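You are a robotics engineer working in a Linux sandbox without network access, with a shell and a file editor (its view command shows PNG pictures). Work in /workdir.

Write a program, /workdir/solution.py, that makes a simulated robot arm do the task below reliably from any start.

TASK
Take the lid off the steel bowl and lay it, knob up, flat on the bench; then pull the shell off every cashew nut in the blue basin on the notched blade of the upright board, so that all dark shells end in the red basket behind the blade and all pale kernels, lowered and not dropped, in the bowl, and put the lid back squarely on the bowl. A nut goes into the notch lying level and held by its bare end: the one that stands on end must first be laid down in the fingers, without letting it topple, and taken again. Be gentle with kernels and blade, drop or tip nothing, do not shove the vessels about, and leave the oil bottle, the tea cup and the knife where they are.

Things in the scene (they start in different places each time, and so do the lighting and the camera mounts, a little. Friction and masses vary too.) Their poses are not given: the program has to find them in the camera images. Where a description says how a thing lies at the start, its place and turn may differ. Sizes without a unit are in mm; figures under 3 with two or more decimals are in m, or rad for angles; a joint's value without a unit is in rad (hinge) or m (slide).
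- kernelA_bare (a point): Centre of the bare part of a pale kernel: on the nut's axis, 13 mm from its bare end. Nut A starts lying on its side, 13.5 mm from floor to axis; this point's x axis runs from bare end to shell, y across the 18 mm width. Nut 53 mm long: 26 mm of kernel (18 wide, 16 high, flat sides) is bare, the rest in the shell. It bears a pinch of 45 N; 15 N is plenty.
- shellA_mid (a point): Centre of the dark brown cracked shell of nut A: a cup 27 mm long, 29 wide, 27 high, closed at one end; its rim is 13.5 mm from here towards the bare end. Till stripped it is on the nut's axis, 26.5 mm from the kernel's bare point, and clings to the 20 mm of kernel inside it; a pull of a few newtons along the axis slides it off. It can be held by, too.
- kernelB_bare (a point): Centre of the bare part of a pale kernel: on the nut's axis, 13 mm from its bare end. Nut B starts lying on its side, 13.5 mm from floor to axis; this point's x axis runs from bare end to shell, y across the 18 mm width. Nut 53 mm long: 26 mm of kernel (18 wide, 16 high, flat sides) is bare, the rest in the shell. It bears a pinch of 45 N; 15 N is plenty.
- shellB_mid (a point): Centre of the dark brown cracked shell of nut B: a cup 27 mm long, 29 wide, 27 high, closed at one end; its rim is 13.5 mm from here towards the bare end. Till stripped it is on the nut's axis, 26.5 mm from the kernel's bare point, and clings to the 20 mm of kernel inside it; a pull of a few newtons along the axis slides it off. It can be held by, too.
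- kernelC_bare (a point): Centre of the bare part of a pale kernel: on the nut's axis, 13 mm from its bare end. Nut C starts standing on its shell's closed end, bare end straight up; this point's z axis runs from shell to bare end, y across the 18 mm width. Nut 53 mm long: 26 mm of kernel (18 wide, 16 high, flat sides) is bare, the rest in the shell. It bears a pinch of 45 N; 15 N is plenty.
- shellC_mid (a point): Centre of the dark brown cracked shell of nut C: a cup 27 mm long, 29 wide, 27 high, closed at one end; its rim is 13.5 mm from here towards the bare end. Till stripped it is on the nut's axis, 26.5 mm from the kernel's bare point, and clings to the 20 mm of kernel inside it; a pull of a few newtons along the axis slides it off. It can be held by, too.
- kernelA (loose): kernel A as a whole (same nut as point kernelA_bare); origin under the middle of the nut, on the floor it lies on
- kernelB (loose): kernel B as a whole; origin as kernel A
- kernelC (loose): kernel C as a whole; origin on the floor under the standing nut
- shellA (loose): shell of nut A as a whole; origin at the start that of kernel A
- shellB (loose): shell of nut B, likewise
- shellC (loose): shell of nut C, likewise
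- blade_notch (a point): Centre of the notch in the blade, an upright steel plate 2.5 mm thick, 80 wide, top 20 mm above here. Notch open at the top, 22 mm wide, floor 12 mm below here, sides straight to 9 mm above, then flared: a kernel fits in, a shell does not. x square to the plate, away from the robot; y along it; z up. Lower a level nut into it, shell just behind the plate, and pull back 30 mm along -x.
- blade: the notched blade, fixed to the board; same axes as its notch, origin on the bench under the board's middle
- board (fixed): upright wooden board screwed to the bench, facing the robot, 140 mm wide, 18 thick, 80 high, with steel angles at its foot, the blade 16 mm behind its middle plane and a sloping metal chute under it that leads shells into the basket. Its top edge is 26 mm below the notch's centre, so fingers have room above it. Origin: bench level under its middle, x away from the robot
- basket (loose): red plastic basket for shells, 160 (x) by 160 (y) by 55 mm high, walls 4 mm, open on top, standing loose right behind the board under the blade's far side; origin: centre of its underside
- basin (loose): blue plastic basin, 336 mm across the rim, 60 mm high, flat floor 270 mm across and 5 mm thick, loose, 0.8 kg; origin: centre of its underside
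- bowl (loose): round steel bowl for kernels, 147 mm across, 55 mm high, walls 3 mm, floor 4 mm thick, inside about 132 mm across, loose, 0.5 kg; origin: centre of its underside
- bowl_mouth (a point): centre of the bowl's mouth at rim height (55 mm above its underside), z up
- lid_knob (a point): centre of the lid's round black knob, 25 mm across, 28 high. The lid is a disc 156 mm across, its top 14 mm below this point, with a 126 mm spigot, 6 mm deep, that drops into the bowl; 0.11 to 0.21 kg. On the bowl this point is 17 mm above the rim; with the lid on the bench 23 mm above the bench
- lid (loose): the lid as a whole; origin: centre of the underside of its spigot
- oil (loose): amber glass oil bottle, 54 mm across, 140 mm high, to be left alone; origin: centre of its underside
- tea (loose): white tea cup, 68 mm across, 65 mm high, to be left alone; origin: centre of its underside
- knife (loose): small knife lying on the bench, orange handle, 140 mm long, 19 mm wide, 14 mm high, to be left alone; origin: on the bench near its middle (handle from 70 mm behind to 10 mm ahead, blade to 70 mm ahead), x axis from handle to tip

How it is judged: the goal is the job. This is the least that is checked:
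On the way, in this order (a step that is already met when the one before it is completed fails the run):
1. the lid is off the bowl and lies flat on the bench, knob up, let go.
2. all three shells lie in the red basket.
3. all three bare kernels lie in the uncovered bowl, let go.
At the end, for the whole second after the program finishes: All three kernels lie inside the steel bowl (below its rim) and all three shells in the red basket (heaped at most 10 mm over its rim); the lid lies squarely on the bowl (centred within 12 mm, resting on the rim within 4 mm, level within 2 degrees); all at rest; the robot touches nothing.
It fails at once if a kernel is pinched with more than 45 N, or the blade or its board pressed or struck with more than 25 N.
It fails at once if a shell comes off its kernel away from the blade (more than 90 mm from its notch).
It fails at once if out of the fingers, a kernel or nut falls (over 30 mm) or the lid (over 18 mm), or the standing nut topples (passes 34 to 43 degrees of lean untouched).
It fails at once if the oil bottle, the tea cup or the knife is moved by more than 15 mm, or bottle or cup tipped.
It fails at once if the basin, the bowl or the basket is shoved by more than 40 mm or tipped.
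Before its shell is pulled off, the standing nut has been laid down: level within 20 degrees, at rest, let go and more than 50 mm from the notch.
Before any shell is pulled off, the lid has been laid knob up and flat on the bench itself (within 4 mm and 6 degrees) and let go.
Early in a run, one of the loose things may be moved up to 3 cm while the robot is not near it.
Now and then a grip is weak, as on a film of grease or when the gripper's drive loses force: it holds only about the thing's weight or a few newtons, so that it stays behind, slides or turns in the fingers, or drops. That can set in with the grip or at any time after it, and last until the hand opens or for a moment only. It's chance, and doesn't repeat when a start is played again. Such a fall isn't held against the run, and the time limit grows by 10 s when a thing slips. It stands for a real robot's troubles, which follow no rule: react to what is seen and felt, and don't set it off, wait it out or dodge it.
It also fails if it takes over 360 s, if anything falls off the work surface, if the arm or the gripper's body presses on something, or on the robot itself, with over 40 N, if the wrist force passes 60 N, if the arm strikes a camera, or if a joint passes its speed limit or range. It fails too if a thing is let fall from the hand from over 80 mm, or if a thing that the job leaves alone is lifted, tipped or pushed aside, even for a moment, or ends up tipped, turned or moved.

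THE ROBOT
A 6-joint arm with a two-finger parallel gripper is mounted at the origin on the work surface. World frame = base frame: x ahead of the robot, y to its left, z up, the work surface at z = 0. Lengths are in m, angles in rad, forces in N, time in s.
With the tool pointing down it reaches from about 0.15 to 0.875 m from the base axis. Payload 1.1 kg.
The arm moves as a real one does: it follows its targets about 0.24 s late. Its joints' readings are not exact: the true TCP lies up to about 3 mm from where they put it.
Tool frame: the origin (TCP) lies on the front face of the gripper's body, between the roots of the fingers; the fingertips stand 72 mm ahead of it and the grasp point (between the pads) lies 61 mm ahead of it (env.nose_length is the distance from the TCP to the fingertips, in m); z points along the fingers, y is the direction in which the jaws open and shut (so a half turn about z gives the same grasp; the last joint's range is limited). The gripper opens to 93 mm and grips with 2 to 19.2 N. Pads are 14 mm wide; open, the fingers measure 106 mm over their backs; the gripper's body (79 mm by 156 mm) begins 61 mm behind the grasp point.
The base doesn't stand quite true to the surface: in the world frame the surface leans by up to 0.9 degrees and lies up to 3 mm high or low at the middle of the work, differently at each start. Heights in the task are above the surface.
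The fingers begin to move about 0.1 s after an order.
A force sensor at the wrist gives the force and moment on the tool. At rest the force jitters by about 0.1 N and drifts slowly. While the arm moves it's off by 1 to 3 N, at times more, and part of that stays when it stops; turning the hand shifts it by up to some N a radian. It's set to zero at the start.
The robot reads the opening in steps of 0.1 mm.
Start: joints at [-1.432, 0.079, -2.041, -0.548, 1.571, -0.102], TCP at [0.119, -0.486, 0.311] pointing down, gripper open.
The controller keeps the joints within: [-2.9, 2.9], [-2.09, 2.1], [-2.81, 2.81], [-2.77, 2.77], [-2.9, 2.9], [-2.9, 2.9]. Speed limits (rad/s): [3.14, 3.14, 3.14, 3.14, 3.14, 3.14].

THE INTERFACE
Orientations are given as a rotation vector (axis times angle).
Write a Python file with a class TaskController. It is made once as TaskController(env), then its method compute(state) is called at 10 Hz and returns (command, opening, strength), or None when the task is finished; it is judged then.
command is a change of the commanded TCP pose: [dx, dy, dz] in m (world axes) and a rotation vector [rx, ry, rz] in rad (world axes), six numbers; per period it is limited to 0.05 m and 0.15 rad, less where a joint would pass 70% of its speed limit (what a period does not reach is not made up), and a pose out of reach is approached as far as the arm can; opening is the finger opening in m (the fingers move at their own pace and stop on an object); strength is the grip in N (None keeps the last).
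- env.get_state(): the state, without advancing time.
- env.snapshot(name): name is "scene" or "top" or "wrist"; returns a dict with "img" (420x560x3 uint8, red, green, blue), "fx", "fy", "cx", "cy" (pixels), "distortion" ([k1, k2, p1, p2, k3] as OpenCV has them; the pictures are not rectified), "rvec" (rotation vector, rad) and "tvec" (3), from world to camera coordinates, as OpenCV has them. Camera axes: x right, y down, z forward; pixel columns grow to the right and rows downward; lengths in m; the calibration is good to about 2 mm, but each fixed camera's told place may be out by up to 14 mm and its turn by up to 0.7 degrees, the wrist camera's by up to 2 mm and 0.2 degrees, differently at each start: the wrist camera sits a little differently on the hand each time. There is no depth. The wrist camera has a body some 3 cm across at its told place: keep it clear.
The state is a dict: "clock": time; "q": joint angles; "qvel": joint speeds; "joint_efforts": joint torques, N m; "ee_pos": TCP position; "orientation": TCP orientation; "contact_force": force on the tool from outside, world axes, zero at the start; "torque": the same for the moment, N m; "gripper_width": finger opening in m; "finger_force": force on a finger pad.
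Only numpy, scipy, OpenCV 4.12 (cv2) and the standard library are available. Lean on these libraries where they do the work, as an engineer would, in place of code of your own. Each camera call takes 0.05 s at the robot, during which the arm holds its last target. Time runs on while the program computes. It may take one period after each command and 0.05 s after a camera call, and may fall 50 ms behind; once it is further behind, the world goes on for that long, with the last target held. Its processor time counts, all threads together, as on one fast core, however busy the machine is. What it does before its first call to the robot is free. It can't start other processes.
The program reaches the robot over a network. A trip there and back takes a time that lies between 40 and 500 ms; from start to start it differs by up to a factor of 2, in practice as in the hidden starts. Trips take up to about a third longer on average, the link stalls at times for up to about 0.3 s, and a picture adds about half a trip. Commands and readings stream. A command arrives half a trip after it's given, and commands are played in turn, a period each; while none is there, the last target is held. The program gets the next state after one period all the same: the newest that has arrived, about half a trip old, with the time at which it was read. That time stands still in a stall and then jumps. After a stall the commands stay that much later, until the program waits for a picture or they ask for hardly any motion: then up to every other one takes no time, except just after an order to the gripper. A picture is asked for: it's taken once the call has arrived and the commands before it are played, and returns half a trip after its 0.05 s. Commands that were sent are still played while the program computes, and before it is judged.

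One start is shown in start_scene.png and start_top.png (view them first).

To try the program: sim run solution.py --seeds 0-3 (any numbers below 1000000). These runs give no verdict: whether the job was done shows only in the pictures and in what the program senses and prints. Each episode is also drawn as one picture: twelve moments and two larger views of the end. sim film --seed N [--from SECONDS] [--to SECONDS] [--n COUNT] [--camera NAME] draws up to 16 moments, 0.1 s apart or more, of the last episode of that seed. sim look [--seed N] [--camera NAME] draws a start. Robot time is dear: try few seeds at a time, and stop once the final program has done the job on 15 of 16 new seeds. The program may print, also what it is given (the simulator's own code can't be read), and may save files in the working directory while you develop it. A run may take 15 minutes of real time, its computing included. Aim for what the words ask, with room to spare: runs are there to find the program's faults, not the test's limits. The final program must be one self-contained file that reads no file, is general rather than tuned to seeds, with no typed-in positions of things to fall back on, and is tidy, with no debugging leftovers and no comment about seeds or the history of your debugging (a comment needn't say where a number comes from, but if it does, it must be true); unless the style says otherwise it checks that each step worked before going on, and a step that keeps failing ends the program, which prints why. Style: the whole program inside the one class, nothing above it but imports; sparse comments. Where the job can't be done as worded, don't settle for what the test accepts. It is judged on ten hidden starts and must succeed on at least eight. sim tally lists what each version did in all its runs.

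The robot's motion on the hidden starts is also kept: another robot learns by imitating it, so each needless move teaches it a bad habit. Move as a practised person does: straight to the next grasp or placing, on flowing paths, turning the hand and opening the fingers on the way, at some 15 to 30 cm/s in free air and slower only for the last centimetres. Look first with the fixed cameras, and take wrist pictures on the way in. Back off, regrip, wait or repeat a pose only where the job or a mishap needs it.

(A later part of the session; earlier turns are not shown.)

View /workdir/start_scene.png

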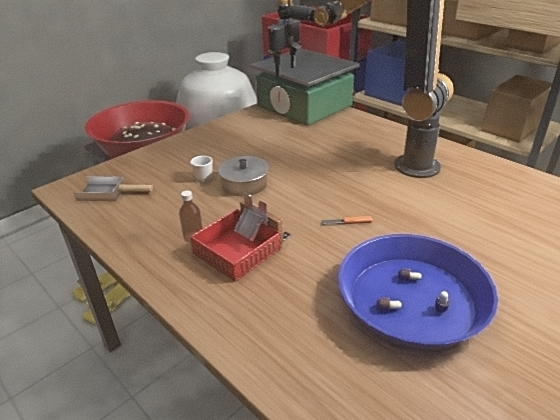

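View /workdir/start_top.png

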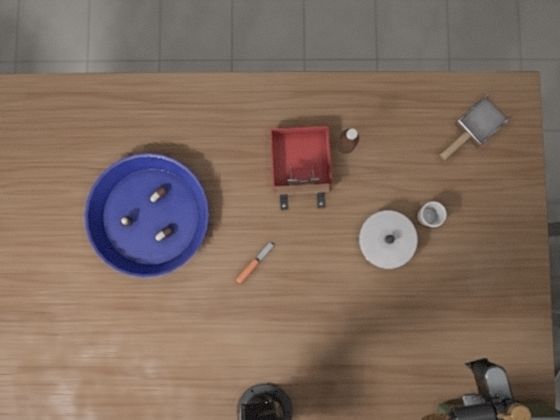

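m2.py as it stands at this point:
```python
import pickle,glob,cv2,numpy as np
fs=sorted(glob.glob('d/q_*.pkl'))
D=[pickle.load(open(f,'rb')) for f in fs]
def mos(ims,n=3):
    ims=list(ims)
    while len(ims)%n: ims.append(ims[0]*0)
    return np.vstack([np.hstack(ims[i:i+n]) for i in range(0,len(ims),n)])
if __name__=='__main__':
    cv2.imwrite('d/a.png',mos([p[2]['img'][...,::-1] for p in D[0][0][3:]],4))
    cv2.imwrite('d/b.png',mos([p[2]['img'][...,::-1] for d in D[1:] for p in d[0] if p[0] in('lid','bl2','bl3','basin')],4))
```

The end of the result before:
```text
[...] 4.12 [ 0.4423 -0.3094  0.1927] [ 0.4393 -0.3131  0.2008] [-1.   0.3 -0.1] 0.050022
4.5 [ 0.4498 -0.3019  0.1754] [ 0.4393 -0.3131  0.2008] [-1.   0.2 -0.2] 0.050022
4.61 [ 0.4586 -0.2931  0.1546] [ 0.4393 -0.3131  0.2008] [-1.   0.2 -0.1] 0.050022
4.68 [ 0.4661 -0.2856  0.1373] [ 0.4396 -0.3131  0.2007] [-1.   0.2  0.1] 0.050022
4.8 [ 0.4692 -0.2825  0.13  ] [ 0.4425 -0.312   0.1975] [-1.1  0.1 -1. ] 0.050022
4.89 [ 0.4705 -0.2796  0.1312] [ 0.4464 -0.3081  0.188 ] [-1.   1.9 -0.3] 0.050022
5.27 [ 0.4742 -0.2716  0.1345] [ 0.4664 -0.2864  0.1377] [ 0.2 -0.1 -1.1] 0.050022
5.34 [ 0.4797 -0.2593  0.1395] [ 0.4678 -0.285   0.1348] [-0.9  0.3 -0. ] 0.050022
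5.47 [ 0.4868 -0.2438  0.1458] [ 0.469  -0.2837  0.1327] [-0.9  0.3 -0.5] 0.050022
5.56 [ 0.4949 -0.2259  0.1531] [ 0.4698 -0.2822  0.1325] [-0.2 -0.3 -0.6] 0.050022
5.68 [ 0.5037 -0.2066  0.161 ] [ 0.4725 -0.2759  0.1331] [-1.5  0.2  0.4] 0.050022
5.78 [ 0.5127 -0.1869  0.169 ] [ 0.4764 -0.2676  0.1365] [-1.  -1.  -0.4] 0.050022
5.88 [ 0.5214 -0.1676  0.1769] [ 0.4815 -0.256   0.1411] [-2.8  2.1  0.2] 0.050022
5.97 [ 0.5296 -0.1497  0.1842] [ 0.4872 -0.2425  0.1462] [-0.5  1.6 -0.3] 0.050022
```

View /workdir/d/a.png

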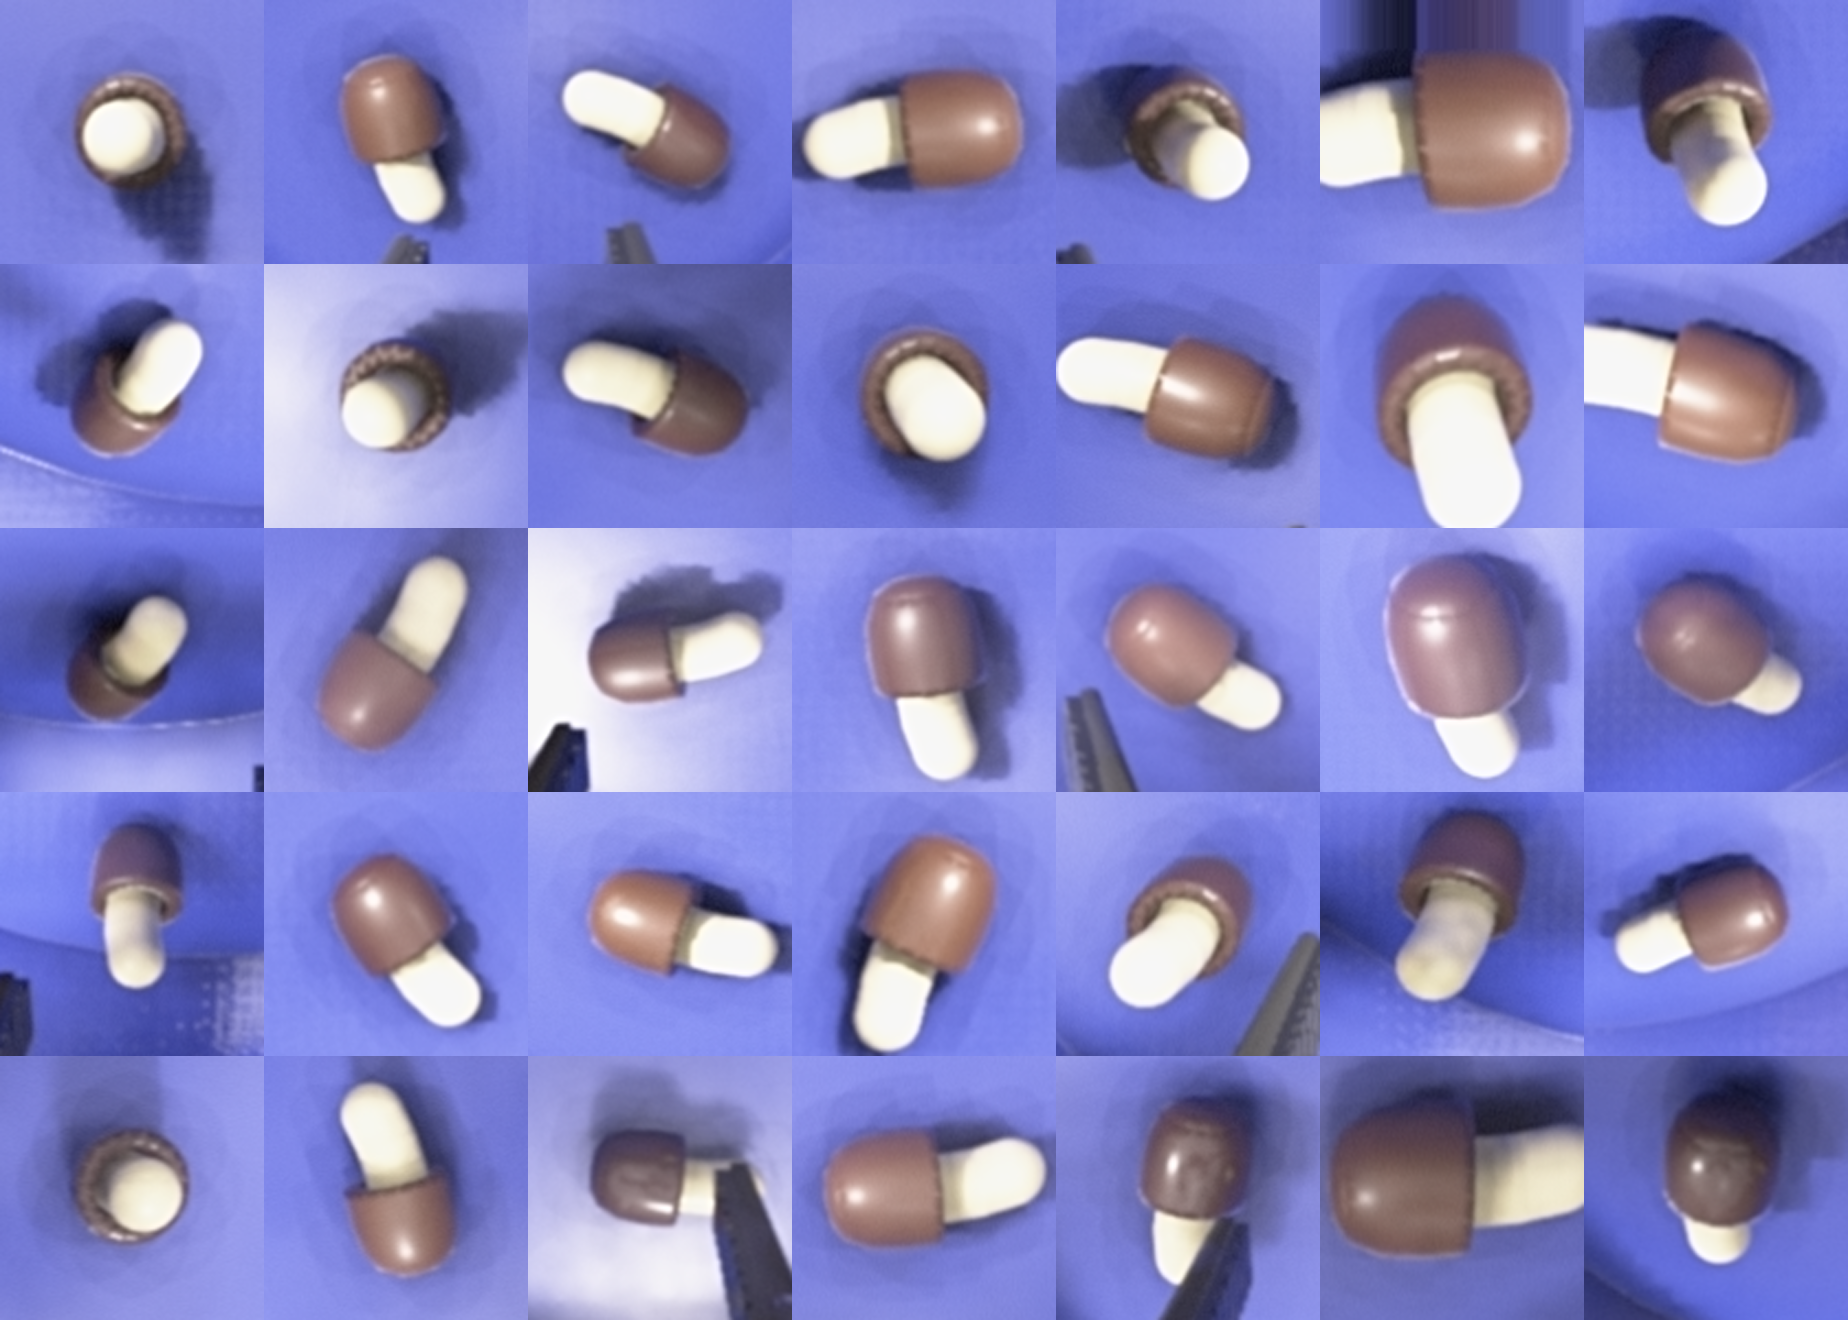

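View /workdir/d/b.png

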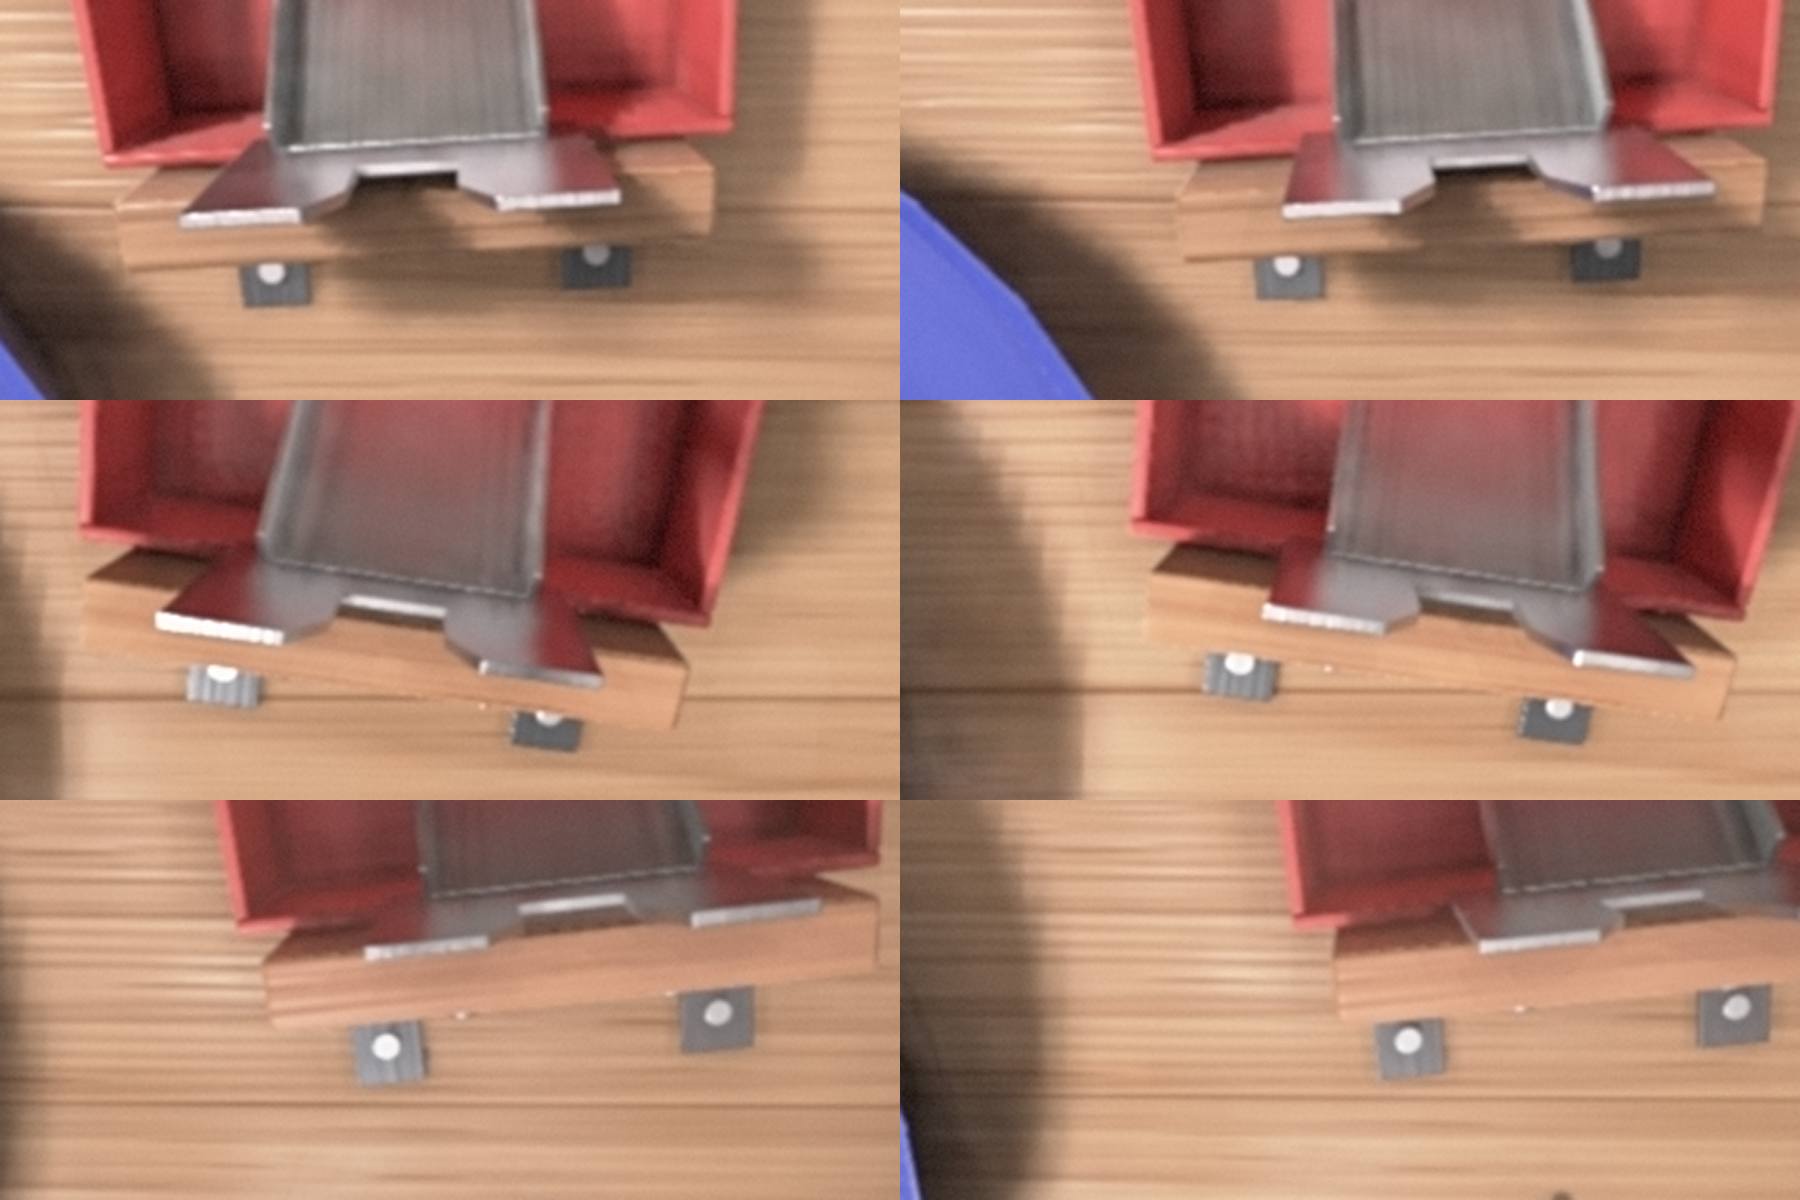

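```bash
cd /workdir; cat > m4.py <<'E'
from m2 import *
from scipy.spatial.transform import Rotation as R
from scipy.optimize import least_squares
np.set_printoptions(precision=4,suppress=True,linewidth=150)
def P(d,t): return [p for p in d[0] if p[0]==t][0]
L=[l[0] for d in D for l in d[1]][::5]
q=np.array([s['q'] for s in L]);X=np.array([s['ee_pos'] for s in L]);O=R.from_rotvec([s['orientation'] for s in L])
Xl=R.from_euler('z',-q[:,:1]).apply(X); zl=R.from_euler('z',-q[:,:1]).apply(O.apply([0,0,1]))
a2=q[:,1];a3=a2-q[:,2];a4=a3+q[:,3]
rows=[];
def ry(a,k): 
    return np.c_[np.cos(a),0*a,-np.sin(a)] if k==0 else np.c_[np.sin(a),0*a,np.cos(a)]
B=[np.tile(e,(len(q),1)) for e in np.eye(3)]+[ry(a,k) for a in(a2,a3,a4) for k in(0,1)]+[zl]
A=np.stack([b.ravel() for b in B],1); c=np.linalg.lstsq(A,Xl.ravel(),rcond=None)[0]; print(c,np.abs(A@c-Xl.ravel()).max())
CAM=np.array([.08433,.0071,-.0702]); RC=R.from_rotvec([-0.2559,-0.2543,1.5553])
out=[]
for d in D[:4]:
    o=P(d,'bl2')[2]; K=np.array([[o['fx'],0,o['cx']],[0,o['fy'],o['cy']],[0,0,1]])
    im=cv2.resize(o['img'][260:400,150:380],None,fx=4,fy=4,interpolation=cv2.INTER_CUBIC)[...,::-1].copy()
    im=(255*(im/255.)**.6).astype('uint8')
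    for sy in(1,-1):
      for x in(.007,-.007):
        for y in(.025,.0315):
          for z in(.0724,.05,.03):
            u=K@RC.inv().apply(np.array([x,sy*y,z])-CAM);u=(u[:2]/u[2]-[150,260]+.5)*4
            cv2.circle(im,tuple(u.astype(int)),2,(0,255,0) if x>0 else (0,0,255),-1)
    out.append(im)
cv2.imwrite('d/a.png',mos(out,2))
E
python3 m4.py
```

View /workdir/d/a.png

```text
[-0.      0.0511  0.2402  0.      0.3952 -0.      0.373   0.      0.148   0.1289] 5.551115123125783e-16
```

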